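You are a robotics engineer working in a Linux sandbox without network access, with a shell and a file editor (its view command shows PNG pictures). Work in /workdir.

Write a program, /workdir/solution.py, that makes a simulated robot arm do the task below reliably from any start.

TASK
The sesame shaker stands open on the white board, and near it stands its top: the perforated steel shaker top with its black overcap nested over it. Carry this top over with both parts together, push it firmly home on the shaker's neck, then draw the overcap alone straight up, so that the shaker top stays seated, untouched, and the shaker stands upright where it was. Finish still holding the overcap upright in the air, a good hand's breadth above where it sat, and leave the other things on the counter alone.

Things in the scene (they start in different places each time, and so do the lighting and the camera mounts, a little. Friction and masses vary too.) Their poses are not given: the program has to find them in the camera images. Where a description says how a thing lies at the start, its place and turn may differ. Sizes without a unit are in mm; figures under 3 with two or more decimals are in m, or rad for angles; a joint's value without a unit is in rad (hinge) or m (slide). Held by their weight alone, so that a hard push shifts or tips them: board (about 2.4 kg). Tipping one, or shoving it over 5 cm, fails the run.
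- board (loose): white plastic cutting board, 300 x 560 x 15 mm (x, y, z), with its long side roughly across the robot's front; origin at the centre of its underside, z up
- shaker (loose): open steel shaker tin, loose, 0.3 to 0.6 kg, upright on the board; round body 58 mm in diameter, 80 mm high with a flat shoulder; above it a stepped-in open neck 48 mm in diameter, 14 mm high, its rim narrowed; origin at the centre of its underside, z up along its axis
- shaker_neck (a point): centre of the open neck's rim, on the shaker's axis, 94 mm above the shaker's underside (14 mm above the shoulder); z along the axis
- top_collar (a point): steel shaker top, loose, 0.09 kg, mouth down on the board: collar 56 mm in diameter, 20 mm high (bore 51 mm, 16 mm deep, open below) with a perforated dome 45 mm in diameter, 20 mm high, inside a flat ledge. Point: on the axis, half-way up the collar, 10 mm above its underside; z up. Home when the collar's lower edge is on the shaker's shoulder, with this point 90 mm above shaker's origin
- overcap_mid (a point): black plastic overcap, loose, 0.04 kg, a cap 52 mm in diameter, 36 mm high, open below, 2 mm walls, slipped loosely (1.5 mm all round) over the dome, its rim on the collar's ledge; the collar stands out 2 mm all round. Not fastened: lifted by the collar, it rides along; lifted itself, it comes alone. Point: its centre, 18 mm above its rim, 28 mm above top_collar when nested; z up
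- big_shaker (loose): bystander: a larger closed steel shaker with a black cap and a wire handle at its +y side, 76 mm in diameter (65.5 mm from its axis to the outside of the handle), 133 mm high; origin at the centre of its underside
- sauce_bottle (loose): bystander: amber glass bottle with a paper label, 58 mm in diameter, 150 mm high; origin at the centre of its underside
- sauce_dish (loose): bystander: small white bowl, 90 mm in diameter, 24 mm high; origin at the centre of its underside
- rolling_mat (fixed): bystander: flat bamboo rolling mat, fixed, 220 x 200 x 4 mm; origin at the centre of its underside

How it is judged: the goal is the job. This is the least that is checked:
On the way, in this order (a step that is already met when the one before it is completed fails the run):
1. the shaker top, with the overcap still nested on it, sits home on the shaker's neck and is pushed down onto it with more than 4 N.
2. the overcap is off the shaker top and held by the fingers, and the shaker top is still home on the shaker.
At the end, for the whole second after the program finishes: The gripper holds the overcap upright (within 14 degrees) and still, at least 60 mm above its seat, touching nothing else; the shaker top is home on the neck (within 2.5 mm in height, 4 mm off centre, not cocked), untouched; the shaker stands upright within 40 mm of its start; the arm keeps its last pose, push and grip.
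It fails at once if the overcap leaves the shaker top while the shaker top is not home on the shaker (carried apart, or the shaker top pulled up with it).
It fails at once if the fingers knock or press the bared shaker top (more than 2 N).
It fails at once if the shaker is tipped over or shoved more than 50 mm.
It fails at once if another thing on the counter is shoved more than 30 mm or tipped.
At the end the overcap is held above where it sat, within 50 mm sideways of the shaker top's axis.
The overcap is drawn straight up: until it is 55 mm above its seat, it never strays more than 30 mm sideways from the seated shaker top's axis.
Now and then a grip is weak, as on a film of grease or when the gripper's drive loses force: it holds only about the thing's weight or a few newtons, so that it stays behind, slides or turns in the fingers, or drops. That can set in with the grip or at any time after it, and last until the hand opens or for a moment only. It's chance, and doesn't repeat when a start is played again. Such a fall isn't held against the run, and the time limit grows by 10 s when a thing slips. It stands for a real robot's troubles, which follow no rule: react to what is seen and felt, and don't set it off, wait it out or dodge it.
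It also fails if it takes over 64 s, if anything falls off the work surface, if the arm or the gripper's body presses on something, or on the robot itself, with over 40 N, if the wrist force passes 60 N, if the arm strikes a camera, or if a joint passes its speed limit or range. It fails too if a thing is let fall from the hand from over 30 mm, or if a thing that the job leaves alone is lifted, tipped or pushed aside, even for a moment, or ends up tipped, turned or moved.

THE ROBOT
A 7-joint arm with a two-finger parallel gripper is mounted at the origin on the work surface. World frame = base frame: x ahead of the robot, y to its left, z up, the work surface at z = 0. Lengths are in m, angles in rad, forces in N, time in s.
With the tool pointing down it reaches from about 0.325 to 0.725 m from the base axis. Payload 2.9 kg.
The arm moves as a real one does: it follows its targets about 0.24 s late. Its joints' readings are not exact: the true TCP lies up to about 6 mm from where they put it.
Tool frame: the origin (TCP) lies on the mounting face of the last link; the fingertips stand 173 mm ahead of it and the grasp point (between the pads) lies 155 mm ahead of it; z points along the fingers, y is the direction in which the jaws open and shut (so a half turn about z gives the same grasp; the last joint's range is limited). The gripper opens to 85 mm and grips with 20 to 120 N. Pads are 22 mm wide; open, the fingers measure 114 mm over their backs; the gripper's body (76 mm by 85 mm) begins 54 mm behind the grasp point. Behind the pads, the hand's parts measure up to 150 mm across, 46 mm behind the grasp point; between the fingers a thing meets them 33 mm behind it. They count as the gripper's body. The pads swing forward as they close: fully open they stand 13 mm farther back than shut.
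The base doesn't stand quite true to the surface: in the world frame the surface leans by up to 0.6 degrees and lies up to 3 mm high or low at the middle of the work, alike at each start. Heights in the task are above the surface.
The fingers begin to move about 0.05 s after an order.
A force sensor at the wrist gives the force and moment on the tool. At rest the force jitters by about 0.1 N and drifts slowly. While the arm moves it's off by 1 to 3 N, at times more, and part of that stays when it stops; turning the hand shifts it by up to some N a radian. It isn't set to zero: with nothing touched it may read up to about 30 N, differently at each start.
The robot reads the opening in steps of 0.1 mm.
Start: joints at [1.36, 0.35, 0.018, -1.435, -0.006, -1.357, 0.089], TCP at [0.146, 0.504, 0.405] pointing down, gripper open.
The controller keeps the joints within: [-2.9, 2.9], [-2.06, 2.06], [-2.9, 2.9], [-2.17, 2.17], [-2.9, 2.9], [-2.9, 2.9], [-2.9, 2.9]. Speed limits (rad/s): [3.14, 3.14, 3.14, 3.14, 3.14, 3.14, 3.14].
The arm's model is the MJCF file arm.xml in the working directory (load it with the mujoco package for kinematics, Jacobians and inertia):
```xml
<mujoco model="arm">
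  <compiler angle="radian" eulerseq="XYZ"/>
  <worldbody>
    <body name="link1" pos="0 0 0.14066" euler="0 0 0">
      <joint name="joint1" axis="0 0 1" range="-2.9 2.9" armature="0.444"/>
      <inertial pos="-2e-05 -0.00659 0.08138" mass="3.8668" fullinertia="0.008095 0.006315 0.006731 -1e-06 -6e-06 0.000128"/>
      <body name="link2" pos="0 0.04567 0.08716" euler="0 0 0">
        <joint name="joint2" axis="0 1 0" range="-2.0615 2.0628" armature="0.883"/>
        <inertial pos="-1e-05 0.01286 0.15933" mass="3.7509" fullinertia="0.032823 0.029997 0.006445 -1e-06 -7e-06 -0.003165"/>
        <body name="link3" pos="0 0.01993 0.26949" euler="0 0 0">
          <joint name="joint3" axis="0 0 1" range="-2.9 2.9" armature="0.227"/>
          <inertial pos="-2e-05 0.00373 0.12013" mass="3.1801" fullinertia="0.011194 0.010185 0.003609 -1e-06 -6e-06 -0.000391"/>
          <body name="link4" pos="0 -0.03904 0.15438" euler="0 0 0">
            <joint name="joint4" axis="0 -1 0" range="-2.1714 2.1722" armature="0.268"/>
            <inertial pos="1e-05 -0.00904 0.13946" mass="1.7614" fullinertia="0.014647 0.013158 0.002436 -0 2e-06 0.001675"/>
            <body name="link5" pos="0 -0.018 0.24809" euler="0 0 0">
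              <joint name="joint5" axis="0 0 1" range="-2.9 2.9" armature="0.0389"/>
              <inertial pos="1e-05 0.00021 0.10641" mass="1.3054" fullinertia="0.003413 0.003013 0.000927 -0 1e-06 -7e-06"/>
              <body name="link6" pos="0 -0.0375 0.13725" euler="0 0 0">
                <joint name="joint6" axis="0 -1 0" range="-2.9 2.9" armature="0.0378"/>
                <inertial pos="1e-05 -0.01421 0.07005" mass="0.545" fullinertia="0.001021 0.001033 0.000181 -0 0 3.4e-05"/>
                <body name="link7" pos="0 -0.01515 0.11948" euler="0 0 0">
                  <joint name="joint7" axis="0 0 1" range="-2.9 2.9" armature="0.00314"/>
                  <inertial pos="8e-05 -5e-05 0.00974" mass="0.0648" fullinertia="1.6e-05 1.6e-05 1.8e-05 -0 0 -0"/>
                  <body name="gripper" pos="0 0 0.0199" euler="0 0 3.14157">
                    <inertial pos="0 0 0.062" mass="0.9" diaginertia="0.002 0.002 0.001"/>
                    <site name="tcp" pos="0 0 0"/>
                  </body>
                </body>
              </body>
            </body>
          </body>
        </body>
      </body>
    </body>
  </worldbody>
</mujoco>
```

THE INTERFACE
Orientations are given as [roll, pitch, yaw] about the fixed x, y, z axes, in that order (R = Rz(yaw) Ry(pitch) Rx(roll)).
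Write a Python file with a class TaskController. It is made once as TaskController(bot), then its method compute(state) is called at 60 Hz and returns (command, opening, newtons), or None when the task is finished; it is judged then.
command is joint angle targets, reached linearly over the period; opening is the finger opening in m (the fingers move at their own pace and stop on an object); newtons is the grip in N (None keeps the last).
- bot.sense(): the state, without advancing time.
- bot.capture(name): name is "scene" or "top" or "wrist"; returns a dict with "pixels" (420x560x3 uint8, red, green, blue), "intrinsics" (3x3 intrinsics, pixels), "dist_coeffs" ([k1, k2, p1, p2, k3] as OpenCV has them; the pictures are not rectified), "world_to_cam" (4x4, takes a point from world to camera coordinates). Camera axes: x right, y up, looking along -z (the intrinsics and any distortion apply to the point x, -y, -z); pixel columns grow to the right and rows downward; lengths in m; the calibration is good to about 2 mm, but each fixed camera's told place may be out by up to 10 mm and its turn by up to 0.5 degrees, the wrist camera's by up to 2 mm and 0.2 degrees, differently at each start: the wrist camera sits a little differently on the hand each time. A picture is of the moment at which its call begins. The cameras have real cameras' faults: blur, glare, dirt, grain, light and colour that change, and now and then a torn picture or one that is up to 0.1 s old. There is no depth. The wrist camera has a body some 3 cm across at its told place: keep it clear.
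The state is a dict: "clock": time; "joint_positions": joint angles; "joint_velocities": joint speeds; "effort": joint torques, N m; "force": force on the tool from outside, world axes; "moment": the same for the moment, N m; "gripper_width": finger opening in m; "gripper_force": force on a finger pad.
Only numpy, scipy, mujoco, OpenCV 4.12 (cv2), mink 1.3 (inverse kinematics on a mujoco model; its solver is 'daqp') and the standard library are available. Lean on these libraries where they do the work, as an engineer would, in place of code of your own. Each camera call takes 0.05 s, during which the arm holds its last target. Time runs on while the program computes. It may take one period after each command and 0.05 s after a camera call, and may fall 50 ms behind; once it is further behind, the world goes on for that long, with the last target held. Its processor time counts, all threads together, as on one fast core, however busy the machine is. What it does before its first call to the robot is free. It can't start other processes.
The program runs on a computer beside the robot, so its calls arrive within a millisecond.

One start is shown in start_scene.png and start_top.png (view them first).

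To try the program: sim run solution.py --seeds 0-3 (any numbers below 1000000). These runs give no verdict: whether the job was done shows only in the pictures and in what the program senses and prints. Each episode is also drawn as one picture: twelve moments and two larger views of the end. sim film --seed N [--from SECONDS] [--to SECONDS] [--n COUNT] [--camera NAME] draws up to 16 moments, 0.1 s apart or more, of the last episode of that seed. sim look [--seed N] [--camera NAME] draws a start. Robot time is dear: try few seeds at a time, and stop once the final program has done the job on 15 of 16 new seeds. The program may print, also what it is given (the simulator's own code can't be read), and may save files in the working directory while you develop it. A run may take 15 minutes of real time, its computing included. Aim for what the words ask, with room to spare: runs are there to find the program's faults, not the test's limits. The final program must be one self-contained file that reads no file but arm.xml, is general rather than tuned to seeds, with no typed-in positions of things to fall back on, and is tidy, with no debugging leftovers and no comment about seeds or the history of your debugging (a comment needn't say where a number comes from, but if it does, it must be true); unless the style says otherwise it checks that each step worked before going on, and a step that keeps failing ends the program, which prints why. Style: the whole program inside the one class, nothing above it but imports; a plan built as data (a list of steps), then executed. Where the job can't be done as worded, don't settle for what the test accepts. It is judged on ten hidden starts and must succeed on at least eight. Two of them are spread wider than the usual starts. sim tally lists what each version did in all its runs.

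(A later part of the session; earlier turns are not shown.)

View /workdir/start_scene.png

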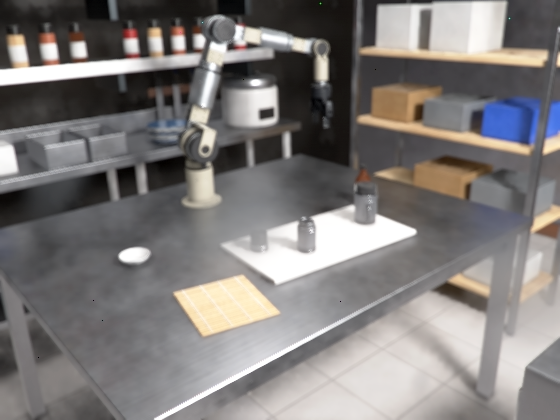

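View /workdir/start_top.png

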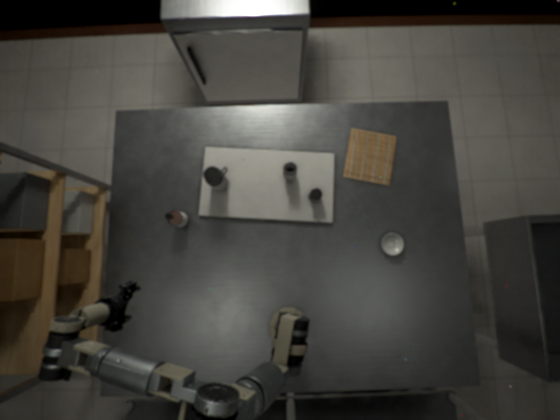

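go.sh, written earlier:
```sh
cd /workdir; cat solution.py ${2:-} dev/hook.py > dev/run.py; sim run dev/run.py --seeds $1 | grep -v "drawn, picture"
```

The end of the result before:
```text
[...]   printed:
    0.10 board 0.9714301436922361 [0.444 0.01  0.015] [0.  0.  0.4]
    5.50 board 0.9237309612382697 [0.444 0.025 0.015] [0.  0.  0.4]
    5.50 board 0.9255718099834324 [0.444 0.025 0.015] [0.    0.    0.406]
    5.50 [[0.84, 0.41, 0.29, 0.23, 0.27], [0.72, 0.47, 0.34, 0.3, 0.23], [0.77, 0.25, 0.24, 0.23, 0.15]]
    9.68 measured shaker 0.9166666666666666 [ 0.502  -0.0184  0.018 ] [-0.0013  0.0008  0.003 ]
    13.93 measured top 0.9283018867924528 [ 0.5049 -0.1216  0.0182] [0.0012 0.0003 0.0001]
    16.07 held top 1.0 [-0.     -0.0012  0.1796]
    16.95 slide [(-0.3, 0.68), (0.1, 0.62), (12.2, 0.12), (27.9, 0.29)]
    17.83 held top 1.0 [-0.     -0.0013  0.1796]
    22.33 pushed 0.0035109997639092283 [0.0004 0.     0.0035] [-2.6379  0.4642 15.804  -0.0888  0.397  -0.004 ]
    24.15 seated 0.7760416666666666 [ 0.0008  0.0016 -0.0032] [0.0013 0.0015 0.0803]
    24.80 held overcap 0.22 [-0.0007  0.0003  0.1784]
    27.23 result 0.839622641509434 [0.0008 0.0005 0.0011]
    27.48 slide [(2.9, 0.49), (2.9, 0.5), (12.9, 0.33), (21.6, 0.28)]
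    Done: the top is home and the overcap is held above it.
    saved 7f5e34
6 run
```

```bash
cd /workdir; python dev/t3.py f10295 17.6 18.9 4; python dev/t3.py 7f5e34 15.8 22.4 1 | awk '{k=$5" "int($7/3)} k!=p{print} {p=k}'
```

```bash
cd /workdir; ls -t pics | grep _34 | head -1; cp pics/$(ls -t pics | grep _34 | head -1) m1.png
```

View /workdir/m1.png

```text
17.61 cmd 53.0 w 77.3 F 0.0 [514.  161.6 195.5] [1.7 0.1 4.6] [-0.11 -0.05  0.04]
17.68 cmd 53.0 w 68.1 F 0.0 [514.  161.6 195.5] [1.7 0.1 4.6] [-0.11 -0.04  0.04]
17.74 cmd 53.0 w 58.6 F 0.1 [514.  161.6 195.5] [1.6 0.1 4.4] [-0.12 -0.03  0.04]
17.81 cmd 53.0 w 54.0 F 50.6 [514.  161.6 196. ] [ 1.8 -0.1 14.2] [-0.18 -0.05  0.04]
17.88 cmd 53.0 w 54.0 F 51.4 [514.  161.6 196. ] [ 1.3  0.6 16.8] [-0.04  0.03  0.04]
17.94 cmd 53.0 w 54.0 F 51.2 [514.  161.6 196. ] [ 1.7  0.7 14.6] [-0.02 -0.06  0.04]
18.01 cmd 53.0 w 54.0 F 52.6 [514.  161.5 195.6] [1.7 0.8 5.5] [-0.02 -0.03  0.03]
18.18 cmd 53.0 w 55.4 F 15.6 [513.9 161.5 195.3] [1.6 0.5 3.5] [-0.12 -0.03  0.05]
18.24 cmd 53.0 w 55.4 F 15.6 [513.9 161.5 195.3] [1.7 0.5 3.6] [-0.11 -0.03  0.04]
18.31 cmd 53.0 w 55.4 F 15.6 [513.9 161.5 195.3] [1.6 0.3 3.7] [-0.11 -0.03  0.05]
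18.38 cmd 53.0 w 55.4 F 15.6 [513.9 161.5 195.3] [1.7 0.5 3.7] [-0.11 -0.03  0.04]
18.44 cmd 53.0 w 55.4 F 15.6 [513.9 161.5 195.3] [1.7 0.4 3.7] [-0.11 -0.03  0.05]
18.51 cmd 85.0 w 55.4 F 15.6 [513.9 161.5 195.3] [1.6 0.3 3.6] [-0.12 -0.03  0.04]
18.57 cmd 85.0 w 59.0 F 0.0 [513.9 161.5 195.3] [1.5 0.3 4.4] [-0.1  -0.04  0.04]
18.64 cmd 85.0 w 68.3 F 0.0 [513.9 161.5 195.3] [1.8 0.4 4.2] [-0.11 -0.04  0.04]
18.71 cmd 85.0 w 77.4 F 0.0 [514.  161.5 195.4] [1.7 0.3 4.6] [-0.1  -0.05  0.05]
18.77 cmd 85.0 w 84.7 F 0.0 [513.9 161.5 195.3] [1.8 0.2 4.4] [-0.11 -0.05  0.04]
18.84 cmd 85.0 w 85.0 F 0.0 [513.9 161.5 195.3] [1.6 0.2 4.6] [-0.1  -0.04  0.05]
15.80 cmd 53.0 w 54.5 F 39.3 [ 505.  -121.7  197.7] [-8.8  4.2 13.8] [0.34 0.21 0.09]
15.82 cmd 53.0 w 54.1 F 51.0 [ 505.  -121.7  197.8] [-7.9  4.8 16.7] [0.24 0.18 0.09]
15.83 cmd 53.0 w 54.1 F 50.5 [ 505.1 -121.6  197.8] [-9.2  3.7 17.9] [0.04 0.22 0.1 ]
15.85 cmd 53.0 w 54.1 F 51.0 [ 505.1 -121.6  197.8] [-8.6  4.5 22.6] [0.18 0.17 0.1 ]
15.87 cmd 53.0 w 54.1 F 50.5 [ 505.  -121.7  197.8] [-8.9  4.5 17.2] [0.2  0.11 0.1 ]
15.90 cmd 53.0 w 54.1 F 51.2 [ 505.1 -121.7  197.8] [-9.2  5.1 21.5] [0.28 0.2  0.09]
15.92 cmd 53.0 w 54.1 F 50.9 [ 505.1 -121.7  197.8] [-9.1  4.6 18.8] [0.23 0.12 0.09]
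15.95 cmd 53.0 w 54.1 F 51.1 [ 505.1 -121.7  197.8] [-9.3  5.  20.5] [0.28 0.19 0.1 ]
15.98 cmd 53.0 w 54.1 F 50.9 [ 505.1 -121.7  197.8] [-9.   4.6 18.6] [0.23 0.12 0.1 ]
16.00 cmd 53.0 w 54.1 F 51.0 [ 505.1 -121.7  197.8] [-9.2  4.7 19.9] [0.25 0.18 0.1 ]
16.52 cmd 53.0 w 54.1 F 50.9 [ 505.1 -121.7  197.8] [-7.9  4.6 17.6] [ 0.17 -0.1   0.1 ]
16.55 cmd 53.0 w 54.1 F 51.3 [ 504.9 -121.7  197.9] [-6.8  4.  13.6] [ 0.06 -0.23  0.1 ]
16.58 cmd 53.0 w 54.0 F 51.9 [ 504.4 -121.6  198. ] [-8.2  3.7 10.6] [ 0.07 -0.07  0.1 ]
21.18 cmd 53.0 w 54.8 F 28.9 [502.5 -19.6 288.4] [-9.5  4.7  6.4] [0.2  0.06 0.19]
21.20 cmd 53.0 w 55.3 F 15.5 [502.5 -19.6 288.2] [-9.4  4.4  6.7] [0.19 0.07 0.2 ]
21.22 cmd 53.0 w 55.4 F 9.7 [502.6 -19.7 288.1] [-9.2  4.3  7. ] [0.19 0.07 0.19]
21.23 cmd 53.0 w 55.4 F 8.1 [502.6 -19.7 288. ] [-8.8  4.5  6.8] [0.18 0.07 0.18]
21.25 cmd 53.0 w 54.2 F 37.1 [502.6 -19.7 287.7] [-8.3  4.5  5.1] [0.18 0.05 0.19]
21.27 cmd 53.0 w 53.9 F 43.5 [502.6 -19.6 287.5] [-8.9  4.3  6.1] [0.18 0.08 0.19]
21.30 cmd 53.0 w 53.9 F 45.1 [502.5 -19.6 287.1] [-9.1  4.5  6. ] [0.19 0.07 0.19]
```

```text
film_32_34.png
```

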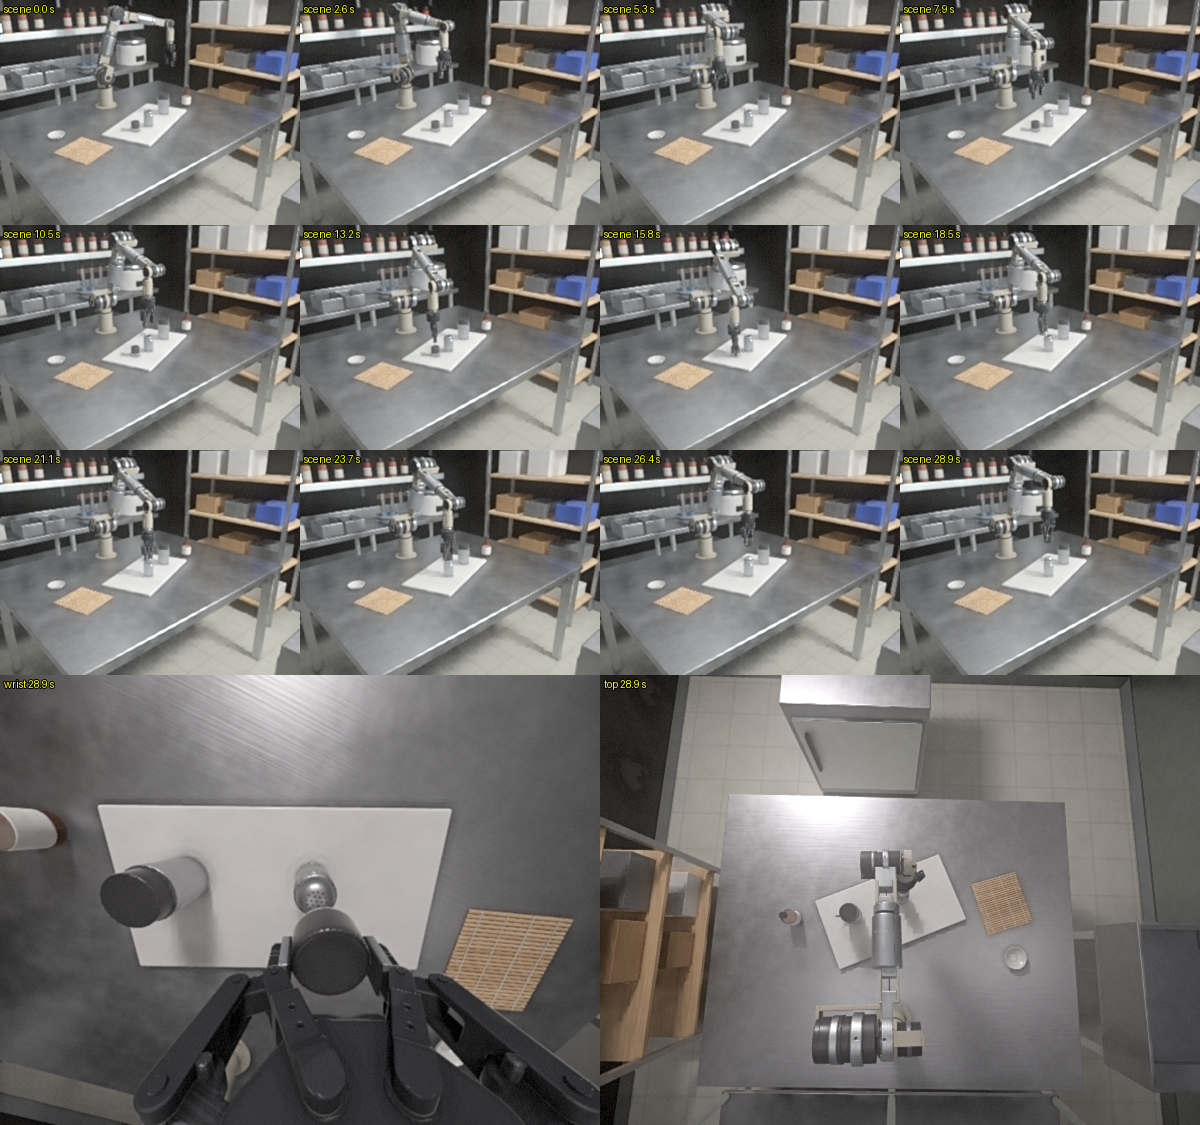

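```bash
cd /workdir; PYTHONPATH=dev python - <<'E'
from ed import edit
import re
edit(('''overhead=True)

    def measure_top(self):
        on_shaker = self.on_shaker()
        if not on_shaker:
            self.places["top"][2] = self.places["shaker"][2]
        yield from self.measure("top", self.COLLAR + self.OVERCAP, overhead=not on_shaker)
''','''overhead=True)
        self.places["top"][2] = self.places["shaker"][2]

    def measure_top(self):
        on_board = self.places["top"][2] < self.places["shaker"][2] + self.SHOULDER / 2
        yield from self.measure("top", self.COLLAR + self.OVERCAP, overhead=on_board)
'''),
('''        self.require(support > self.SEEN and abs(found[2] - place[2]) < 0.010, f"the {name} is not where it was expected")
''','''        self.require(support > self.SEEN and abs(found[2] - place[2]) < 0.012,
                     f"the {name} is not where it was expected")
'''),
('''        self.places["top"] = seated
''','''        heights = (seated[2], place[2], self.places["shaker"][2] + self.SHOULDER)  # felt, seen, expected
        self.places["top"] = np.r_[seated[:2], np.median(heights)]
'''),
('''        yield from self.move(np.r_[tcp[:2], seated[2] + self.COLLAR + self.OVERCAP_DEPTH])
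''','''        yield from self.move(np.r_[tcp[:2], seated[2] + self.COLLAR + self.OVERCAP_DEPTH], speed=0.03)
'''),
("2.4 for i in","2.2 for i in"),
('''        self.places["top"][:2] = (tcp + axes @ self.held)[:2]
''','''        self.report(f"pushed with {force[2]:.0f} N, {height * 1000:+.1f} mm from the expected height")
        self.places["top"][:2] = (tcp + axes @ self.held)[:2]
'''),
('''            force, moment = np.split(self.wrench() - zero, 2)
''',''),
('''            height = tcp[2] - home
''','''            force, moment = np.split(self.wrench() - zero, 2)
            height = tcp[2] - home
'''),
('''            raise self.Fault(f"the push ended {height * 1000:.0f} mm from home")''','''            raise self.Fault("the push did not end at home")'''),
('''    def note(self, *a):
        pass

''',''),
('''                print(f"{self.state['clock']:.1f} s, {name}: {fault}")
''','''                self.report(f"{name} failed: {fault}")
'''),
('''print(f"Giving up: '{name}' keeps failing ({fault}).")''','''self.report(f"giving up, because '{name}' keeps failing: {fault}")'''),
('''        print("Done: the top is home and the overcap is held above it.")
''','''        self.report("done: the top is home and the overcap is held above it")

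    def report(self, message):
        print(f"{self.state['clock']:.1f} s: {message}")

    def require(self, condition, reason):
        if not condition:
            raise self.Fault(reason)
'''),
('''    # Handling

    def require(self, condition, reason):
        if not condition:
            raise self.Fault(reason)

''','''    # Handling

'''),
)
s=open('solution.py').read()
s=re.sub(r'^ *self\.note\(.*\n','',s,flags=re.M)
open('solution.py','w').write(s)
E
awk 'length>120{print FILENAME": "FNR}' solution.py; cat solution.py
sed 's/r\[1\] + 0.004/r[1] + s.extra/; s/s.until = t + e\[2\];/s.until = t + e[2]; s.extra = e[3];/' dev/inj.py > dev/inj2.py
sed 's/__EVENTS__/[("raise top",.55,1.5,.0024),("push home",.3,.2,.004),("check hold",.05,.4,.002)]/' dev/inj2.py > dev/i1.py; bash dev/go.sh 40 dev/i1.py
sed 's/__EVENTS__/[("raise top",.65,.2,.004),("draw overcap",2.2,.2,.004)]/' dev/inj2.py > dev/i1.py; bash dev/go.sh 41 dev/i1.py
```

```text
solution.py: 370
solution.py: 579
import collections
import itertools

import cv2
import mink
import mujoco
import numpy as np
from scipy.optimize import least_squares
from scipy.spatial.transform import Rotation


class TaskController:
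    """Pushes the capped shaker top home on its shaker, then draws the overcap off.

    Things are found by fitting the silhouettes of their known shapes to the pictures.
    A thing's place is the centre of its underside. Steps are generators that yield
    once per control period and raise Fault when their check fails.
    """

    class Fault(Exception):
        """A failed check; `resume` overrides the step at which the plan picks up again."""

        def __init__(self, reason, resume=None):
            super().__init__(reason)
            self.resume = resume

    RATE = 60
    TRIES = 4
    UP = np.array([0.0, 0.0, 1.0])

    BOARD_HALF = np.array([0.150, 0.280])
    BOARD_TOP = 0.015
    SHOULDER, NECK = 0.080, 0.014
    COLLAR, OVERCAP = 0.020, 0.036
    # Stacked cylinders (radius, bottom, top), drawn in a little where edges are rounded.
    SHAPES = {
        "top": [(0.028, 0.0, 0.019), (0.0257, 0.020, 0.0545)],
        "overcap": [(0.0257, 0.0, 0.0345)],
        "shaker": [(0.0286, 0.0, 0.079), (0.0232, 0.080, 0.094)],
        "closed shaker": [(0.0286, 0.0, 0.079), (0.028, 0.080, 0.099)],
        "big shaker": [(0.038, 0.0, 0.098), (0.0345, 0.098, 0.133)],
    }
    SEEN = 0.5  # share of a silhouette that must lie on edges of the picture

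    # Each grip's opening is just under the part's diameter. The one for the collar is
    # wider than the overcap, so that a slipping top is never stripped of it.
    OPEN = 0.085
    COLLAR_GRIP = (0.053, 50.0)
    OVERCAP_GRIP = (0.050, 35.0)
    COLLAR_DEPTH = 0.179  # TCP above the top's underside; the overcap just clears the knuckles
    OVERCAP_DEPTH = 0.178  # TCP above the overcap's rim; the fingertips clear the collar
    LOOK_HEIGHT = 0.180  # TCP above the upper end of a thing being measured
    TRAVEL_HEIGHT = 0.345
    SURVEY_HEIGHT = 0.420
    PUSH = 12.0
    DRAW = 0.110

    def __init__(self, bot):
        self.bot = bot
        model = mujoco.MjModel.from_xml_path("arm.xml")
        model.joint("joint4").range[1] = -0.2  # never straighten the elbow
        self.data = mujoco.MjData(model)
        self.config = mink.Configuration(model)
        self.tool_task = mink.FrameTask("tcp", "site", 1.0, 0.5, lm_damping=1e-3)
        self.elbow_task = mink.PostureTask(model, cost=0.02 * np.eye(7)[2])
        self.elbow_task.set_target(np.zeros(7))
        self.limits = [mink.ConfigurationLimit(model),
                       mink.VelocityLimit(model, {f"joint{i}": 2.2 for i in range(1, 8)})]

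        self.state = None
        self.recent = collections.deque(maxlen=8)  # TCP and wrist wrench over the last periods
        self.pose = None  # commanded x, y, z, yaw of the TCP, tool pointing down
        self.opening, self.newtons = self.OPEN, None
        self.board, self.board_turn = None, None
        self.places, self.yaws = {}, {}
        self.held, self.overcap_held = None, None  # places of the gripped thing and the overcap, tool frame
        self.centred = None  # TCP at which the pads were centred on the seated top
        self.gripped_at = None  # TCP height of the last grip
        self.overcap_handled = False
        self.faults = collections.Counter()

        # name, action, step at which to pick up again if it fails
        self.plan = [
            ("find board", self.find_board, "find board"),
            ("survey", self.survey, "survey"),
            ("measure shaker", self.measure_shaker, "survey"),
            ("measure top", self.measure_top, "survey"),
            ("grip collar", self.grip_collar, "measure top"),
            ("test lift", self.test_lift, "measure top"),
            ("raise top", self.raise_top, "measure top"),
            ("carry top", self.carry_top, "survey"),
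            ("push home", self.push_home, "measure top"),
            ("release collar", self.release_collar, "measure top"),
            ("measure overcap", self.measure_overcap, "measure overcap"),
            ("grip overcap", self.grip_overcap, "measure overcap"),
            ("draw overcap", self.draw_overcap, "measure overcap"),
            ("check shaker", self.check_shaker, "check shaker"),
            ("check hold", self.check_hold, "measure overcap"),
        ]
        self.runner = self.execute()

    def compute(self, state):
        self.state = state
        self.recent.append((self.tool()[0], np.r_[state["force"], state["moment"]]))
        try:
            next(self.runner)
        except StopIteration:
            return None
        return self.config.q, self.opening, self.newtons

    def execute(self):
        self.config.update(self.state["joint_positions"])
        tcp, axes = self.tool()
        self.pose = np.r_[tcp, np.arctan2(axes[1, 0], axes[0, 0])]
        names = [name for name, _, _ in self.plan]
        index = 0
        while index < len(self.plan):
            name, action, resume = self.plan[index]
            try:
                yield from action()
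                index += 1
            except self.Fault as fault:
                self.faults[name] += 1
                self.report(f"{name} failed: {fault}")
                if self.faults[name] >= self.TRIES:
                    self.report(f"giving up, because '{name}' keeps failing: {fault}")
                    return
                index = names.index(fault.resume or resume)
        self.report("done: the top is home and the overcap is held above it")

    def report(self, message):
        print(f"{self.state['clock']:.1f} s: {message}")

    def require(self, condition, reason):
        if not condition:
            raise self.Fault(reason)

    # Steps

    def find_board(self):
        yield from self.wait(0.1)
        centres = self.grid(np.arange(0.3, 0.8, 0.012), np.arange(-0.35, 0.35, 0.012), [self.BOARD_TOP])
        match = self.fit_board([self.look("top")], centres, np.arange(-0.9, 0.91, 0.05))
        self.require(match > 0.25, "no board in the top picture")

    def survey(self):
        """Find the three things on the board from three wrist views along it."""
        yield from self.rise(self.TRAVEL_HEIGHT)
        back, heading = 0.08 - 0.03 * (self.faults["survey"] % 2), self.board_turn.as_rotvec()[2]
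        spots = self.board + self.board_turn.apply(self.grid([-back], [0.15, 0.0, -0.15], [0.0]))
        views = []
        for spot in spots if self.pose[1] > self.board[1] else spots[::-1]:
            yield from self.move(np.r_[spot[:2], self.SURVEY_HEIGHT], heading, speed=0.4)
            yield from self.settle(0.001)
            views.append(self.look())
        for reach, step in ((0.06, 0.005), (0.006, 0.002)):
            around = np.arange(-reach, reach + step / 2, step)
            self.fit_board(views, self.board + self.grid(around, around, [0.0]),
                           self.board_turn.as_rotvec()[2] + 3 * around)
        xs, ys = (np.arange(-half + 0.015, half - 0.01, 0.006) for half in self.BOARD_HALF)
        places = self.board + self.board_turn.apply(self.grid(xs, ys, [0.0]))
        names = ("top", "shaker", "big shaker")
        found = [self.search(views, name, places) for name in names]
        trios = [trio for trio in itertools.product(*found)
                 if all(np.linalg.norm(a[0] - b[0]) > 0.06 for a, b in itertools.combinations(trio, 2))]
        self.require(trios, "the things on the board cannot be told apart")
        for name, (place, score) in zip(names, max(trios, key=lambda trio: sum(s for _, s in trio))):
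            self.require(score > 0.33, f"no upright {name} on the board")
            self.places[name] = np.r_[place[:2], self.BOARD_TOP]
        retries = self.faults["measure shaker"] + self.faults["measure top"]  # a new angle for each
        self.yaws["shaker"] = self.clear_yaw("shaker", heading + (0.0, 1.5, -1.5)[retries % 3])
        self.yaws["top"] = self.clear_yaw("top", self.yaws["shaker"])

    def measure_shaker(self):
        yield from self.measure("shaker", self.SHOULDER + self.NECK, overhead=True)
        self.places["top"][2] = self.places["shaker"][2]

    def measure_top(self):
        on_board = self.places["top"][2] < self.places["shaker"][2] + self.SHOULDER / 2
        yield from self.measure("top", self.COLLAR + self.OVERCAP, overhead=on_board)

    def grip_collar(self):
        yield from self.grip("top", self.places["top"] + self.UP * self.COLLAR_DEPTH, self.COLLAR_GRIP)

    def test_lift(self):
        yield from self.lift(self.gripped_at + 0.012, 0.025)
        yield from self.check_hold(0.3)

    def raise_top(self):
        """Raise the top above the neck, or above the big shaker if the way passes it."""
        if self.on_shaker():
            return
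        goal = self.home()
        way, to_big = goal[:2] - self.pose[:2], self.places["big shaker"][:2] - self.pose[:2]
        passing = np.linalg.norm(to_big - way * np.clip(to_big @ way / (way @ way), 0, 1))
        tallest = self.SHAPES["big shaker" if passing < 0.115 else "shaker"][-1][2]
        yield from self.lift(goal[2] - self.SHOULDER + tallest + 0.018, 0.14)
        self.correct_held([self.look()], "top")

    def carry_top(self):
        if self.on_shaker():
            return
        goal = self.home()
        try:
            yield from self.holding(self.move(np.r_[goal[:2], self.pose[2]], self.yaws["shaker"], speed=0.17),
                                    self.move(goal + self.UP * (self.NECK + 0.012)), self.settle(0.0006))
        except self.Fault:
            if np.linalg.norm(self.tool()[0][:2] - goal[:2]) > 0.02:
                raise
            self.expect_top_on_shaker()
            raise self.Fault("the top fell over the shaker", "measure top") from None

    def push_home(self):
        """Lower the top over the neck and push; if it lands on the rim, move towards the contact."""
        self.expect_top_on_shaker()
        home = self.home()[2]
        for tries_left in reversed(range(self.TRIES)):
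            zero = self.wrench()
            yield from self.holding(self.press(zero, home - 0.006))
            tcp, axes = self.tool()
            force, moment = np.split(self.wrench() - zero, 2)
            height = tcp[2] - home
            if height < 0.65 * self.NECK or not tries_left:
                break
            towards = np.cross(self.UP, moment - np.cross(axes @ self.held, force))
            spot = tcp + self.UP * 0.005 + 0.0025 * towards / np.linalg.norm(towards)
            yield from self.holding(self.rise(spot[2]), self.move(spot), self.settle(0.0004))
        self.report(f"pushed with {force[2]:.0f} N, {height * 1000:+.1f} mm from the expected height")
        self.places["top"][:2] = (tcp + axes @ self.held)[:2]
        yield from self.ease_off()
        if abs(height) > (0.007 if self.faults["push home"] else 0.004):  # a fresh grip rules out a slide
            yield from self.release()
            raise self.Fault("the push did not end at home")

    def release_collar(self):
        tcp, axes = self.tool()
        self.centred = tcp
        seated = tcp + axes @ self.held
        yield from self.release()
        yield from self.move(np.r_[tcp[:2], seated[2] + self.COLLAR + self.OVERCAP_DEPTH], speed=0.03)
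        yield from self.settle()
        place, support = self.fit(self.looks(), "top", seated)
        self.require(support > 0.35 and np.linalg.norm(place - seated) < 0.006, "the top did not stay home")
        heights = (seated[2], place[2], self.places["shaker"][2] + self.SHOULDER)  # felt, seen, expected
        self.places["top"] = np.r_[seated[:2], np.median(heights)]
        self.yaws["overcap"] = self.pose[3]

    def measure_overcap(self):
        """Find the overcap again after it has slipped; at first it is known to be on its seat."""
        self.places["overcap"] = self.places["top"] + self.UP * self.COLLAR
        if self.overcap_handled:
            yield from self.measure("overcap", self.OVERCAP + 0.010)

    def grip_overcap(self):
        self.overcap_handled = True
        place = self.places["overcap"]
        nested = np.linalg.norm((place - self.places["top"])[:2]) < 0.003
        rim = max(place[2], self.places["top"][2] + self.COLLAR)
        spot = np.r_[(self.centred if nested else place)[:2], rim + self.OVERCAP_DEPTH]
        yield from self.grip("overcap", spot, self.OVERCAP_GRIP)

    def draw_overcap(self):
        yield from self.lift(self.gripped_at + self.DRAW, 0.06)
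        yield from self.holding(self.settle(), firmly=True)

    def check_shaker(self):
        yield from self.wait(0.05)
        place, support = self.fit([self.look()], "closed shaker", self.places["shaker"])
        self.require(support > 0.35 and np.linalg.norm(place - self.places["shaker"]) < 0.015,
                     "the shaker and its top are not seen where they stood")

    def check_hold(self, seconds=0.2):
        """See and feel that the held thing stays put; if not, set it back."""
        yield from self.holding(self.wait(seconds), firmly=True)
        if self.slide() > 0.005:
            yield from self.set_back()
        yield from self.holding(self.wait(0.05), firmly=True)

    # Handling

    def measure(self, name, height, overhead=False):
        """Hover over a thing with the open hand and measure its place from close by;
        `overhead` adds a view with the camera nearly above it."""
        self.opening = self.OPEN
        place, yaw = self.places[name], self.yaws[name]
        spot = place + self.UP * (height + self.LOOK_HEIGHT)
        views = []
        if overhead or np.linalg.norm(spot[:2] - self.pose[:2]) > 0.015 or abs(yaw - self.pose[3]) > 0.05:
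            above = np.r_[spot[:2], max(spot[2], self.TRAVEL_HEIGHT)]
            yield from self.rise(above[2])
            if overhead:
                yield from self.move(above - 0.07 * np.array([np.cos(yaw), np.sin(yaw), 0.0]), yaw)
                yield from self.settle(0.0004)
                views.append(self.look())
            yield from self.move(above, yaw)
        yield from self.move(spot, yaw)
        yield from self.settle()
        views += self.looks()
        starts = [self.locate(views[:2], name, place + self.UP * lift, 0.015, 0.00125, 0)[0]
                  for lift in np.linspace(-0.008, 0.008, 5)]
        found, support = max((self.fit(views, name, start) for start in starts), key=lambda fit: fit[1])
        self.require(support > self.SEEN and abs(found[2] - place[2]) < 0.012,
                     f"the {name} is not where it was expected")
        self.places[name] = found

    def grip(self, name, spot, grip):
        """Lower the open hand to `spot`, close it, and note where the thing sits in it."""
        if np.linalg.norm(spot - self.pose[:3]) > 0.002:
            yield from self.move(np.r_[spot[:2], self.pose[2]])
            self.require((yield from self.lower(spot[2], 0.07)), "the hand met something on the way down")
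< truncated lines 313-428 >
...       room = np.minimum(room, gap - 0.02 - radius)
        backdrop = np.maximum(self.off_board(place - 0.1 * ahead), 0.0) * (not low)
        return yaws[np.argmax(room - 0.25 * backdrop - 0.004 * np.abs(yaws - preferred))]

    def off_board(self, points):
        """How far points lie outside the board's outline; negative inside."""
        local = (points - self.board) @ self.board_turn.as_matrix()[:, :2]
        return np.maximum(*np.moveaxis(np.abs(local) - self.BOARD_HALF, -1, 0))

    # Motion

    def tool(self):
        """TCP and tool axes by the joint readings."""
        self.data.qpos[:] = self.state["joint_positions"]
        mujoco.mj_kinematics(self.config.model, self.data)
        site = self.data.site("tcp")
        return site.xpos.copy(), site.xmat.reshape(3, 3).copy()

    def wrench(self, periods=8):
        return np.mean([wrench for _, wrench in self.recent][-periods:], axis=0)

    def track(self):
        """Command `self.pose` for one period."""
        turn = mink.SO3.from_rpy_radians(np.pi, 0.0, self.pose[3])
        self.tool_task.set_target(mink.SE3.from_rotation_and_translation(turn, self.pose[:3]))
        tasks, period = [self.tool_task, self.elbow_task], 1 / self.RATE
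        speeds = mink.solve_ik(self.config, tasks, period, "daqp", 1e-6, limits=self.limits)
        self.config.integrate_inplace(speeds, period)
        yield

    def move(self, spot, yaw=None, speed=0.25):
        """A straight minimum-jerk move at a mean speed of at most `speed`."""
        start = self.pose.copy()
        change = np.r_[spot, start[3] if yaw is None else yaw] - start
        length = np.linalg.norm(change[:3])
        seconds = max(length / speed, 2.2 * np.sqrt(length), abs(change[3]) / 1.0)
        for u in np.linspace(0, 1, int(seconds * self.RATE) + 2)[1:]:
            self.pose = start + change * u ** 3 * (10 - 15 * u + 6 * u * u)
            yield from self.track()

    def rise(self, height):
        if self.pose[2] < height:
            yield from self.move(np.r_[self.pose[:2], height])

    def lower(self, height, speed, limit=8.0):
        """Go straight down to `height`; stop short and return False on meeting something."""
        zero = self.wrench()
        for _ in self.move(np.r_[self.pose[:2], min(height, self.pose[2])], speed=speed):
            if self.wrench(3)[2] - zero[2] > limit:
                self.pose[2] = self.tool()[0][2] + 0.001
                yield from self.track()
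                return False
            yield
        return True

    def wait(self, seconds):
        for _ in range(round(seconds * self.RATE)):
            yield from self.track()

    def settle(self, tolerance=0.0002):
        """Wait until the arm has caught up and stopped swaying."""
        yield from self.wait(0.3)
        for _ in range(self.RATE):
            trail = np.array([tcp for tcp, _ in self.recent])
            if np.ptp(trail, axis=0).max() < tolerance and np.linalg.norm(trail[-1] - self.pose[:3]) < 3 * tolerance:
                return
            yield from self.track()

    # Vision

    @staticmethod
    def grid(xs, ys, zs):
        return np.stack(np.meshgrid(xs, ys, zs), -1).reshape(-1, 3)

    def looks(self):
        return [self.look(), self.look()]

    def look(self, camera="wrist"):
        shot = self.bot.capture(camera)
        grey = cv2.cvtColor(shot["pixels"], cv2.COLOR_RGB2GRAY)
        median = cv2.medianBlur(grey, 3)
        grey = np.where(cv2.absdiff(grey, median) > 25, median, grey).astype(np.float32)
        lens, to_camera = np.array(shot["intrinsics"]), np.array(shot["world_to_cam"])
        if np.any(shot["dist_coeffs"]):
            grey = cv2.undistort(grey, lens, np.array(shot["dist_coeffs"]))
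        view = {"soft": self.gradient(grey, 2.0), "sharp": self.gradient(grey, 0.8),
                "light": cv2.GaussianBlur((grey + 15) ** 2.2, (0, 0), 0.7),  # gamma would shift the edges
                "free": np.ones(grey.shape, np.float32),
                "eye": np.linalg.inv(to_camera)[:3, 3],
                "projection": lens @ np.diag([1, -1, -1]) @ to_camera[:3]}
        if camera == "wrist":
            self.mask_hand(view)
        return view

    @staticmethod
    def gradient(grey, blur):
        """The picture's gradient, in units of a faint edge's."""
        smooth = cv2.GaussianBlur(np.log(grey + 15), (0, 0), blur)
        return np.dstack([cv2.Sobel(smooth, -1, 1, 0), cv2.Sobel(smooth, -1, 0, 1)]) * (blur / 8 / 0.02)

    def mask_hand(self, view):
        tcp, axes = self.tool()
        half = self.state["gripper_width"] / 2
        tip = 0.173 - 0.013 * (2 * half / self.OPEN) ** 2.7
        pad = self.grid((-0.012, 0.012), (half - 0.0015, half + 0.016), (tip - 0.040, tip))
        links = np.r_[self.grid((-0.017, 0.017), (half, half + 0.034), [tip - 0.042]),
                      self.grid((-0.020, 0.020), (0.006, 0.060), [0.070])]
        palm = self.grid((-0.032, 0.032), (0.0, 0.045), (0.040, 0.080))
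        for part, side in itertools.product((pad, links, palm), (1, -1)):
            pixels = self.project(view, tcp + (part * (1, side, 1)) @ axes.T)
            cv2.fillConvexPoly(view["free"], cv2.convexHull(pixels.round().astype(np.int32)), 0.0)

    @staticmethod
    def project(view, points):
        rays = points @ view["projection"][:, :3].T + view["projection"][:, 3]
        return rays[..., :2] / np.maximum(rays[..., 2:], 1e-3)

    def project_edges(self, view, points, tangents):
        """Pixels and outward normals of an outline that runs anticlockwise seen from above."""
        pixels = self.project(view, points)
        along = self.project(view, points + 1e-3 * tangents) - pixels
        along /= np.linalg.norm(along, axis=-1, keepdims=True) + 1e-9
        return pixels, along[..., ::-1] * (-1, 1)

    @staticmethod
    def sample(image, pixels):
        return cv2.remap(image, pixels.astype(np.float32), None, cv2.INTER_LINEAR)

    def edge_match(self, view, points, tangents, scale, brightening):
        """1 where the picture has an edge along the outline, 0 on average elsewhere.
        `brightening` is the sign that the edge should have outwards, or 0 for either."""
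        pixels, normals = self.project_edges(view, points, tangents)
        gradient = self.sample(view[scale], pixels)
        size = np.hypot(gradient[..., 0], gradient[..., 1]) + 1e-6
        cosine = np.einsum("...i,...i", gradient, normals) / size
        match = 2 * cosine * cosine - 1
        match = np.where(brightening, 0.5 * (match + brightening * cosine), match)
        return match * size * size / (size * size + 1) * self.sample(view["free"], pixels)

    def against_board(self, view, points):
        """Where the board is the backdrop of points, so that the thing is the darker side."""
        rays = points - view["eye"]
        return self.off_board(view["eye"] + rays * (self.BOARD_TOP - view["eye"][2]) / rays[..., 2:]) < 0

    def fit_board(self, views, centres, headings):
        """Put the board at the centre and heading that match best; returns the match."""
        corners = np.array([[1, -1, 0], [1, 1, 0], [-1, 1, 0], [-1, -1, 0]]) * np.r_[self.BOARD_HALF, 0]
        sides = np.roll(corners, -1, 0) - corners
        points = np.concatenate([corners + u * sides for u in np.linspace(0.05, 0.95, 8)])
        tangents = np.tile(sides, (8, 1))
        turns = Rotation.from_euler("z", headings[:, None])
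        scores = np.zeros((len(headings), len(centres)))
        for (row, turn), view in itertools.product(zip(scores, turns), views):
            row += self.edge_match(view, centres[:, None] + turn.apply(points), turn.apply(tangents), "soft", -1).mean(1)
        heading, centre = np.unravel_index(scores.argmax(), scores.shape)
        self.board, self.board_turn = centres[centre], turns[int(heading)]
        return scores.max() / len(views)

    def silhouette(self, name, eyes, count):
        """For each eye, given relative to the upright thing: points on its cylinders' circles
        and flanks, their tangents, and which of them lie on its silhouette."""
        bearing = np.arctan2(eyes[:, 1], eyes[:, 0])[:, None]
        distance = np.hypot(eyes[:, 0], eyes[:, 1])[:, None]
        ring = bearing + np.linspace(0, 2 * np.pi, count, endpoint=False)
        pieces = []
        for radius, low, high in self.SHAPES[name]:
            pieces += [(radius, ring, z, -np.sin(ring), np.cos(ring), 0.0, True) for z in (low, high)]
            flank = np.arccos(np.minimum(radius / distance, 1.0))
            heights = np.linspace(low, high, int((high - low) * count / (12 * radius)) + 3)[1:-1]
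            pieces += [(radius, bearing + side * flank, heights, 0.0, 0.0, side, distance > 1.3 * radius)
                       for side in (1, -1)]
        columns = zip(*(np.broadcast_arrays(*piece) for piece in pieces))
        radii, angle, z, tx, ty, tz, outer = (np.concatenate(column, 1) for column in columns)
        x, y = radii * np.cos(angle), radii * np.sin(angle)
        dx, dy, dz = eyes[:, :1] - x, eyes[:, 1:2] - y, eyes[:, 2:] - z
        nearest_axis = -(x * dx + y * dy) / (dx * dx + dy * dy + 1e-12)
        for radius, low, high in self.SHAPES[name]:
            t = np.clip(nearest_axis, (low - z) / dz, (high - z) / dz)
            outer &= np.hypot(x + t * dx, y + t * dy) > radius - 2e-4
        return np.stack([x, y, z], -1), np.stack([tx, ty, tz], -1), outer

    def score(self, views, name, places, scale):
        """How well the thing's silhouette matches the pictures at each of `places`."""
        scores = np.zeros(len(places))
        for view in views:
            if scale == "sharp":  # used on places so close together that one silhouette serves
                points, tangents, outer = self.silhouette(name, view["eye"] - places.mean(0, keepdims=True), 40)
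            else:
                points, tangents, outer = self.silhouette(name, view["eye"] - places, 16)
            used = outer.any(0)
            points, tangents, outer = points[:, used] + places[:, None], tangents[:, used], outer[:, used]
            match = self.edge_match(view, points, tangents, scale, self.against_board(view, points))
            scores += (match * outer).sum(1) / outer.sum(1)
        return scores / len(views)

    def search(self, views, name, places):
        """The thing's five likeliest places among `places`, each with its score."""
        scores, found = self.score(views, name, places, "soft"), []
        for _ in range(5):
            place = places[scores.argmax()]
            scores[np.linalg.norm(places - place, axis=1) < 0.04] = -np.inf
            place, _ = self.locate(views, name, place, 0.018, 0.0025, 0)
            found.append(self.locate(views, name, place, 0.0045, 0.0015, 2))
        return found

    def locate(self, views, name, place, reach, step, layers):
        """The thing's best place on a small grid around `place`, and its score."""
        around = np.arange(-reach, reach + step / 2, step)
        places = place + self.grid(around, around, 0.003 * np.arange(-layers, layers + 1))
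        scores = self.score(views, name, places, "sharp")
        return places[scores.argmax()], scores.max()

    def fit(self, views, name, guess, freedoms=np.eye(3)):
        """Shift the thing along `freedoms` until its silhouette lies on the pictures' edges.
        Returns its place and the share of the silhouette that does."""
        def misfit(shift):
            place = guess + shift @ freedoms
            return np.concatenate([weights * ((self.project(view, points + place) - pixels) * normals).sum(1)
                                   for view, (points, pixels, normals, weights) in zip(views, edges)])

        shift = np.zeros(len(freedoms))
        for reach in (4, 3, 2):
            edges = [self.find_edges(view, name, guess + shift @ freedoms, reach) for view in views]
            shift = least_squares(lambda s: np.r_[misfit(s), s / 0.01], shift,
                                  loss="soft_l1", f_scale=0.3, x_scale=1e-3, ftol=1e-4).x
        weights = np.concatenate([edge[3] for edge in edges])
        on_edge = (weights > 0.25) & (np.abs(misfit(shift)) < weights)
        return guess + shift @ freedoms, on_edge.sum() / max(len(on_edge), 15 * len(views))

    def find_edges(self, view, name, place, reach):
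        """The sharpest edge within `reach` pixels of each silhouette point."""
        points, tangents, outer = (a[0] for a in self.silhouette(name, (view["eye"] - place)[None], 64))
        pixels, normals = self.project_edges(view, points + place, tangents)
        offsets = np.arange(-reach, reach + 0.01, 0.25)
        lines = pixels[:, None] + offsets[:, None] * normals[:, None]
        outer &= self.sample(view["free"], lines).min(1) > 0.99
        light = self.sample(view["light"], lines)
        slope = np.gradient(light, offsets, axis=1) / (light.mean(1, keepdims=True) + 1.0)
        slope = np.where(self.against_board(view, points + place)[:, None], slope, np.abs(slope))
        peak = np.maximum(slope.max(1), 0.0)
        near_peak = np.abs(offsets - offsets[slope.argmax(1)][:, None]) <= 1.25
        crest = np.maximum(slope - 0.7 * peak[:, None], 0.0) * near_peak
        shift = (crest * offsets).sum(1) / (crest.sum(1) + 1e-9)
        weights = peak / (peak + 0.066) * (np.abs(shift) < reach - 0.5)
        return points[outer], (pixels + shift[:, None] * normals)[outer], normals[outer], weights[outer]
seed 40: ran (61.06 s, 1.32 s of it while the program computed)
  peaks (forces smoothed over 0.04 s; joint_speed as a share of its limit): {'wrist_N': 19.04, 'joint_speed': 0.71}
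  printed:
    18.85 INJECT ('raise top', 0.55, 1.5, 0.0024) [ 0.4799 -0.0845  0.2503]
    21.8 s: raise top failed: the grip was weak
    32.07 INJECT ('push home', 0.3, 0.2, 0.004) [0.535  0.0298 0.2986]
    32.7 s: push home failed: it slipped out of the fingers
    36.4 s: grip collar failed: no firm grip on the top
    45.2 s: pushed with 17 N, +0.5 mm from the expected height
    50.30 INJECT ('check hold', 0.05, 0.4, 0.002) [0.5378 0.0302 0.4021]
    53.7 s: check hold failed: the grip was weak
    59.7 s: done: the top is home and the overcap is held above it
    saved 0b688c
1 run
seed 41: stopped at 64.00 s: out of time (64.0 s, 2.5 s of it while the program computed)
  peaks (forces smoothed over 0.04 s; joint_speed as a share of its limit): {'wrist_N': 13.48, 'joint_speed': 0.58}
  printed:
    19.73 INJECT ('raise top', 0.65, 0.2, 0.004) [ 0.6607 -0.0658  0.2631]
    20.4 s: raise top failed: it slipped out of the fingers
    24.8 s: measure top failed: the top is not where it was expected
    50.5 s: pushed with 14 N, -0.5 mm from the expected height
    55.37 INJECT ('draw overcap', 2.2, 0.2, 0.004) [0.574  0.3352 0.4025]
    56.0 s: draw overcap failed: it slipped out of the fingers
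    59.8 s: grip overcap failed: no firm grip on the overcap
1 run
```

```bash
cd /workdir; python dev/t3.py 0b688c 35.2 36.3 3; echo; python dev/t3.py 9adb78 49.6 50.6 3; echo; python dev/t3.py 0b688c 39 40.6 6
```

```text
35.20 cmd 85.0 w 85.0 F 0.0 [537.5  30.8 273.8] [-1.   0.6  2. ] [ 0.03 -0.01  0.02]
35.25 cmd 85.0 w 85.0 F 0.0 [537.5  30.8 273.5] [-1.2  0.5  1.9] [ 0.03 -0.01  0.02]
35.30 cmd 85.0 w 85.0 F 0.0 [537.5  30.8 273.3] [-1.3  0.6  2.2] [ 0.03 -0.01  0.02]
35.35 cmd 85.0 w 85.0 F 0.0 [537.4  30.8 273.1] [-1.4  0.3  2. ] [ 0.03 -0.01  0.02]
35.40 cmd 85.0 w 85.0 F 0.0 [537.4  30.8 273. ] [-1.3  0.4  2.1] [ 0.03 -0.01  0.02]
35.45 cmd 85.0 w 85.0 F 0.0 [537.4  30.8 272.9] [-1.1  0.5  1.9] [ 0.04 -0.01  0.02]
35.50 cmd 53.0 w 85.0 F 0.0 [537.4  30.8 272.8] [-1.2  0.6  2.1] [ 0.03 -0.01  0.03]
35.55 cmd 53.0 w 85.0 F 0.0 [537.4  30.8 272.8] [-1.3  0.5  2.2] [ 0.04 -0.02  0.03]
35.60 cmd 53.0 w 79.5 F 0.0 [537.4  30.8 272.8] [-1.1  0.4  2. ] [ 0.03 -0.01  0.02]
35.65 cmd 53.0 w 72.8 F 0.0 [537.4  30.8 272.7] [-1.1  0.6  2. ] [ 0.03 -0.02  0.02]
35.70 cmd 53.0 w 65.8 F 0.0 [537.4  30.8 272.7] [-1.2  0.5  2. ] [ 0.03 -0.02  0.03]
35.75 cmd 53.0 w 58.6 F 1.6 [536.9  30.7 272.8] [-7.   0.4  6.8] [-0.06  0.87  0.02]
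35.80 cmd 53.0 w 54.3 F 52.5 [537.2  30.7 273.2] [-0.   1.  10.2] [0.   0.06 0.02]
35.85 cmd 53.0 w 54.3 F 52.3 [537.2  30.7 273.2] [-0.6  0.9 10.1] [ 0.05 -0.01  0.03]
35.90 cmd 53.0 w 54.3 F 52.5 [537.2  30.7 273.1] [-0.3  0.3 12.1] [-0.04  0.01  0.02]
35.95 cmd 53.0 w 54.3 F 53.5 [537.2  30.7 272.8] [-1.   0.1  7. ] [ 0.   -0.08 -0.01]
36.00 cmd 53.0 w 54.6 F 44.1 [537.2  30.7 272.7] [-1.1 -0.   1.6] [ 0.02 -0.03  0.02]
36.05 cmd 85.0 w 56.1 F 6.9 [537.2  30.8 272.4] [-1.4  0.5  1. ] [ 0.04 -0.    0.02]
36.10 cmd 85.0 w 56.3 F 3.1 [537.2  30.7 272.5] [-1.2  0.4  2. ] [ 0.04 -0.04  0.02]
36.15 cmd 85.0 w 62.1 F 0.0 [537.2  30.8 272.4] [-1.4  0.7  1.6] [ 0.03 -0.01  0.03]
36.20 cmd 85.0 w 69.2 F 0.0 [537.2  30.8 272.5] [-1.1  0.3  2.1] [ 0.03 -0.03  0.02]
36.25 cmd 85.0 w 76.0 F 0.0 [537.2  30.8 272.4] [-1.3  0.4  1.8] [ 0.03 -0.02  0.02]
36.30 cmd 85.0 w 82.5 F 0.0 [537.2  30.8 272.5] [-1.2  0.7  1.9] [ 0.03 -0.03  0.02]

49.61 cmd 85.0 w 85.0 F 0.0 [521.1 252.  296.7] [-9.1  1.1 -0.9] [-0.03 -0.04  0.31]
49.66 cmd 85.0 w 85.0 F 0.0 [521.1 252.  296.6] [-9.2  1.3 -0.9] [-0.03 -0.05  0.31]
49.71 cmd 85.0 w 85.0 F 0.0 [521.1 252.  296.5] [-9.1  1.2 -0.6] [-0.03 -0.05  0.31]
49.76 cmd 85.0 w 85.0 F 0.0 [521.  252.  296.4] [-9.2  1.1 -0.7] [-0.03 -0.05  0.31]
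49.81 cmd 50.0 w 85.0 F 0.0 [521.  252.  296.3] [-9.2  1.1 -0.6] [-0.03 -0.05  0.31]
49.86 cmd 50.0 w 81.5 F 0.0 [521.  252.  296.3] [-9.   1.2 -0.6] [-0.03 -0.05  0.3 ]
49.91 cmd 50.0 w 75.0 F 0.0 [521.  252.  296.3] [-9.1  1.2 -0.7] [-0.03 -0.05  0.31]
49.96 cmd 50.0 w 68.1 F 0.0 [521.  252.  296.2] [-9.3  1.3 -0.6] [-0.03 -0.05  0.3 ]
50.01 cmd 50.0 w 61.0 F 0.0 [521.  252.  296.2] [-9.2  1.1 -0.5] [-0.03 -0.05  0.31]
50.06 cmd 50.0 w 53.7 F 0.2 [521.  252.  296.2] [-9.4  1.6 -0.7] [ 0.06 -0.03  0.31]
50.11 cmd 50.0 w 51.3 F 36.5 [521.3 252.2 296.5] [-8.6  1.  -0.2] [-0.03 -0.05  0.3 ]
50.16 cmd 50.0 w 51.3 F 36.6 [521.3 252.1 296.5] [-9.3  1.1  0.9] [-0.03 -0.05  0.3 ]
50.21 cmd 50.0 w 51.3 F 36.8 [521.3 252.1 296.5] [-9.2  1.4  2.2] [-0.05 -0.1   0.31]
50.26 cmd 50.0 w 51.3 F 37.0 [521.3 252.1 296.3] [-9.   1.9  2. ] [-0.08 -0.11  0.31]
50.31 cmd 50.0 w 51.6 F 18.7 [521.3 252.1 296.3] [-8.8  1.5 -0.4] [-0.04 -0.08  0.31]
50.36 cmd 85.0 w 51.9 F 3.7 [521.3 252.1 296.2] [-9.1  1.  -1. ] [-0.04 -0.05  0.31]
50.41 cmd 85.0 w 55.3 F 0.0 [521.3 252.1 296.2] [-9.1  1.1 -0.8] [-0.03 -0.05  0.31]
50.46 cmd 85.0 w 62.5 F 0.0 [521.3 252.1 296.2] [-9.2  1.1 -0.8] [-0.02 -0.05  0.31]
50.51 cmd 85.0 w 69.7 F 0.0 [521.3 252.1 296.2] [-9.2  1.2 -0.9] [-0.03 -0.06  0.3 ]
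50.56 cmd 85.0 w 76.4 F 0.0 [521.3 252.1 296.2] [-9.1  1.1 -0.9] [-0.03 -0.05  0.31]

39.00 cmd 85.0 w 85.0 F 0.0 [539.4  31.2 275.9] [-1.   0.2  2.2] [ 0.03 -0.01  0.02]
39.10 cmd 85.0 w 85.0 F 0.0 [539.4  31.2 274.5] [-1.   0.4  2.2] [ 0.03 -0.01  0.02]
39.20 cmd 85.0 w 85.0 F 0.0 [539.4  31.2 273.9] [-1.   0.5  2.1] [ 0.05 -0.01  0.03]
39.30 cmd 85.0 w 85.0 F 0.0 [539.4  30.9 273.6] [-1.   0.6  2. ] [ 0.03 -0.01  0.02]
39.40 cmd 53.0 w 85.0 F 0.0 [539.3  30.8 273.4] [-1.2  0.5  2.2] [ 0.03 -0.01  0.03]
39.50 cmd 53.0 w 79.5 F 0.0 [539.3  30.8 273.4] [-1.3  0.4  2.1] [ 0.03 -0.01  0.03]
39.60 cmd 53.0 w 65.8 F 0.0 [539.3  30.7 273.3] [-1.1  0.4  2.2] [ 0.04 -0.02  0.02]
39.70 cmd 53.0 w 54.3 F 53.1 [539.1  30.6 273.8] [-0.8  0.3  7.6] [ 0.03 -0.04  0.02]
39.80 cmd 53.0 w 54.3 F 53.2 [539.2  30.6 273.7] [-0.6  1.3 10.7] [ 0.14  0.01 -0.  ]
39.90 cmd 53.0 w 54.3 F 53.3 [539.2  30.6 273.7] [-0.6  1.  11.7] [ 0.11  0.09 -0.02]
40.10 cmd 53.0 w 54.3 F 53.2 [539.2  30.6 273.7] [-0.5  1.  11.3] [ 0.12  0.07 -0.01]
40.20 cmd 53.0 w 54.3 F 53.2 [539.2  30.6 273.7] [-0.4  1.1 11.2] [ 0.12  0.06 -0.01]
40.30 cmd 53.0 w 54.3 F 53.2 [539.2  30.6 273.7] [-0.7  1.1 11.1] [ 0.12  0.06 -0.  ]
40.40 cmd 53.0 w 54.3 F 53.2 [539.2  30.6 273.7] [-0.4  1.1 11. ] [ 0.12  0.02 -0.01]
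40.50 cmd 53.0 w 54.3 F 52.6 [538.8  30.5 273.8] [-0.3 -0.3  4.2] [ 0.07 -0.23  0.02]
40.60 cmd 53.0 w 54.2 F 52.8 [538.1  30.3 275.6] [-1.2  0.  -0.2] [ 0.04 -0.03  0.02]
```

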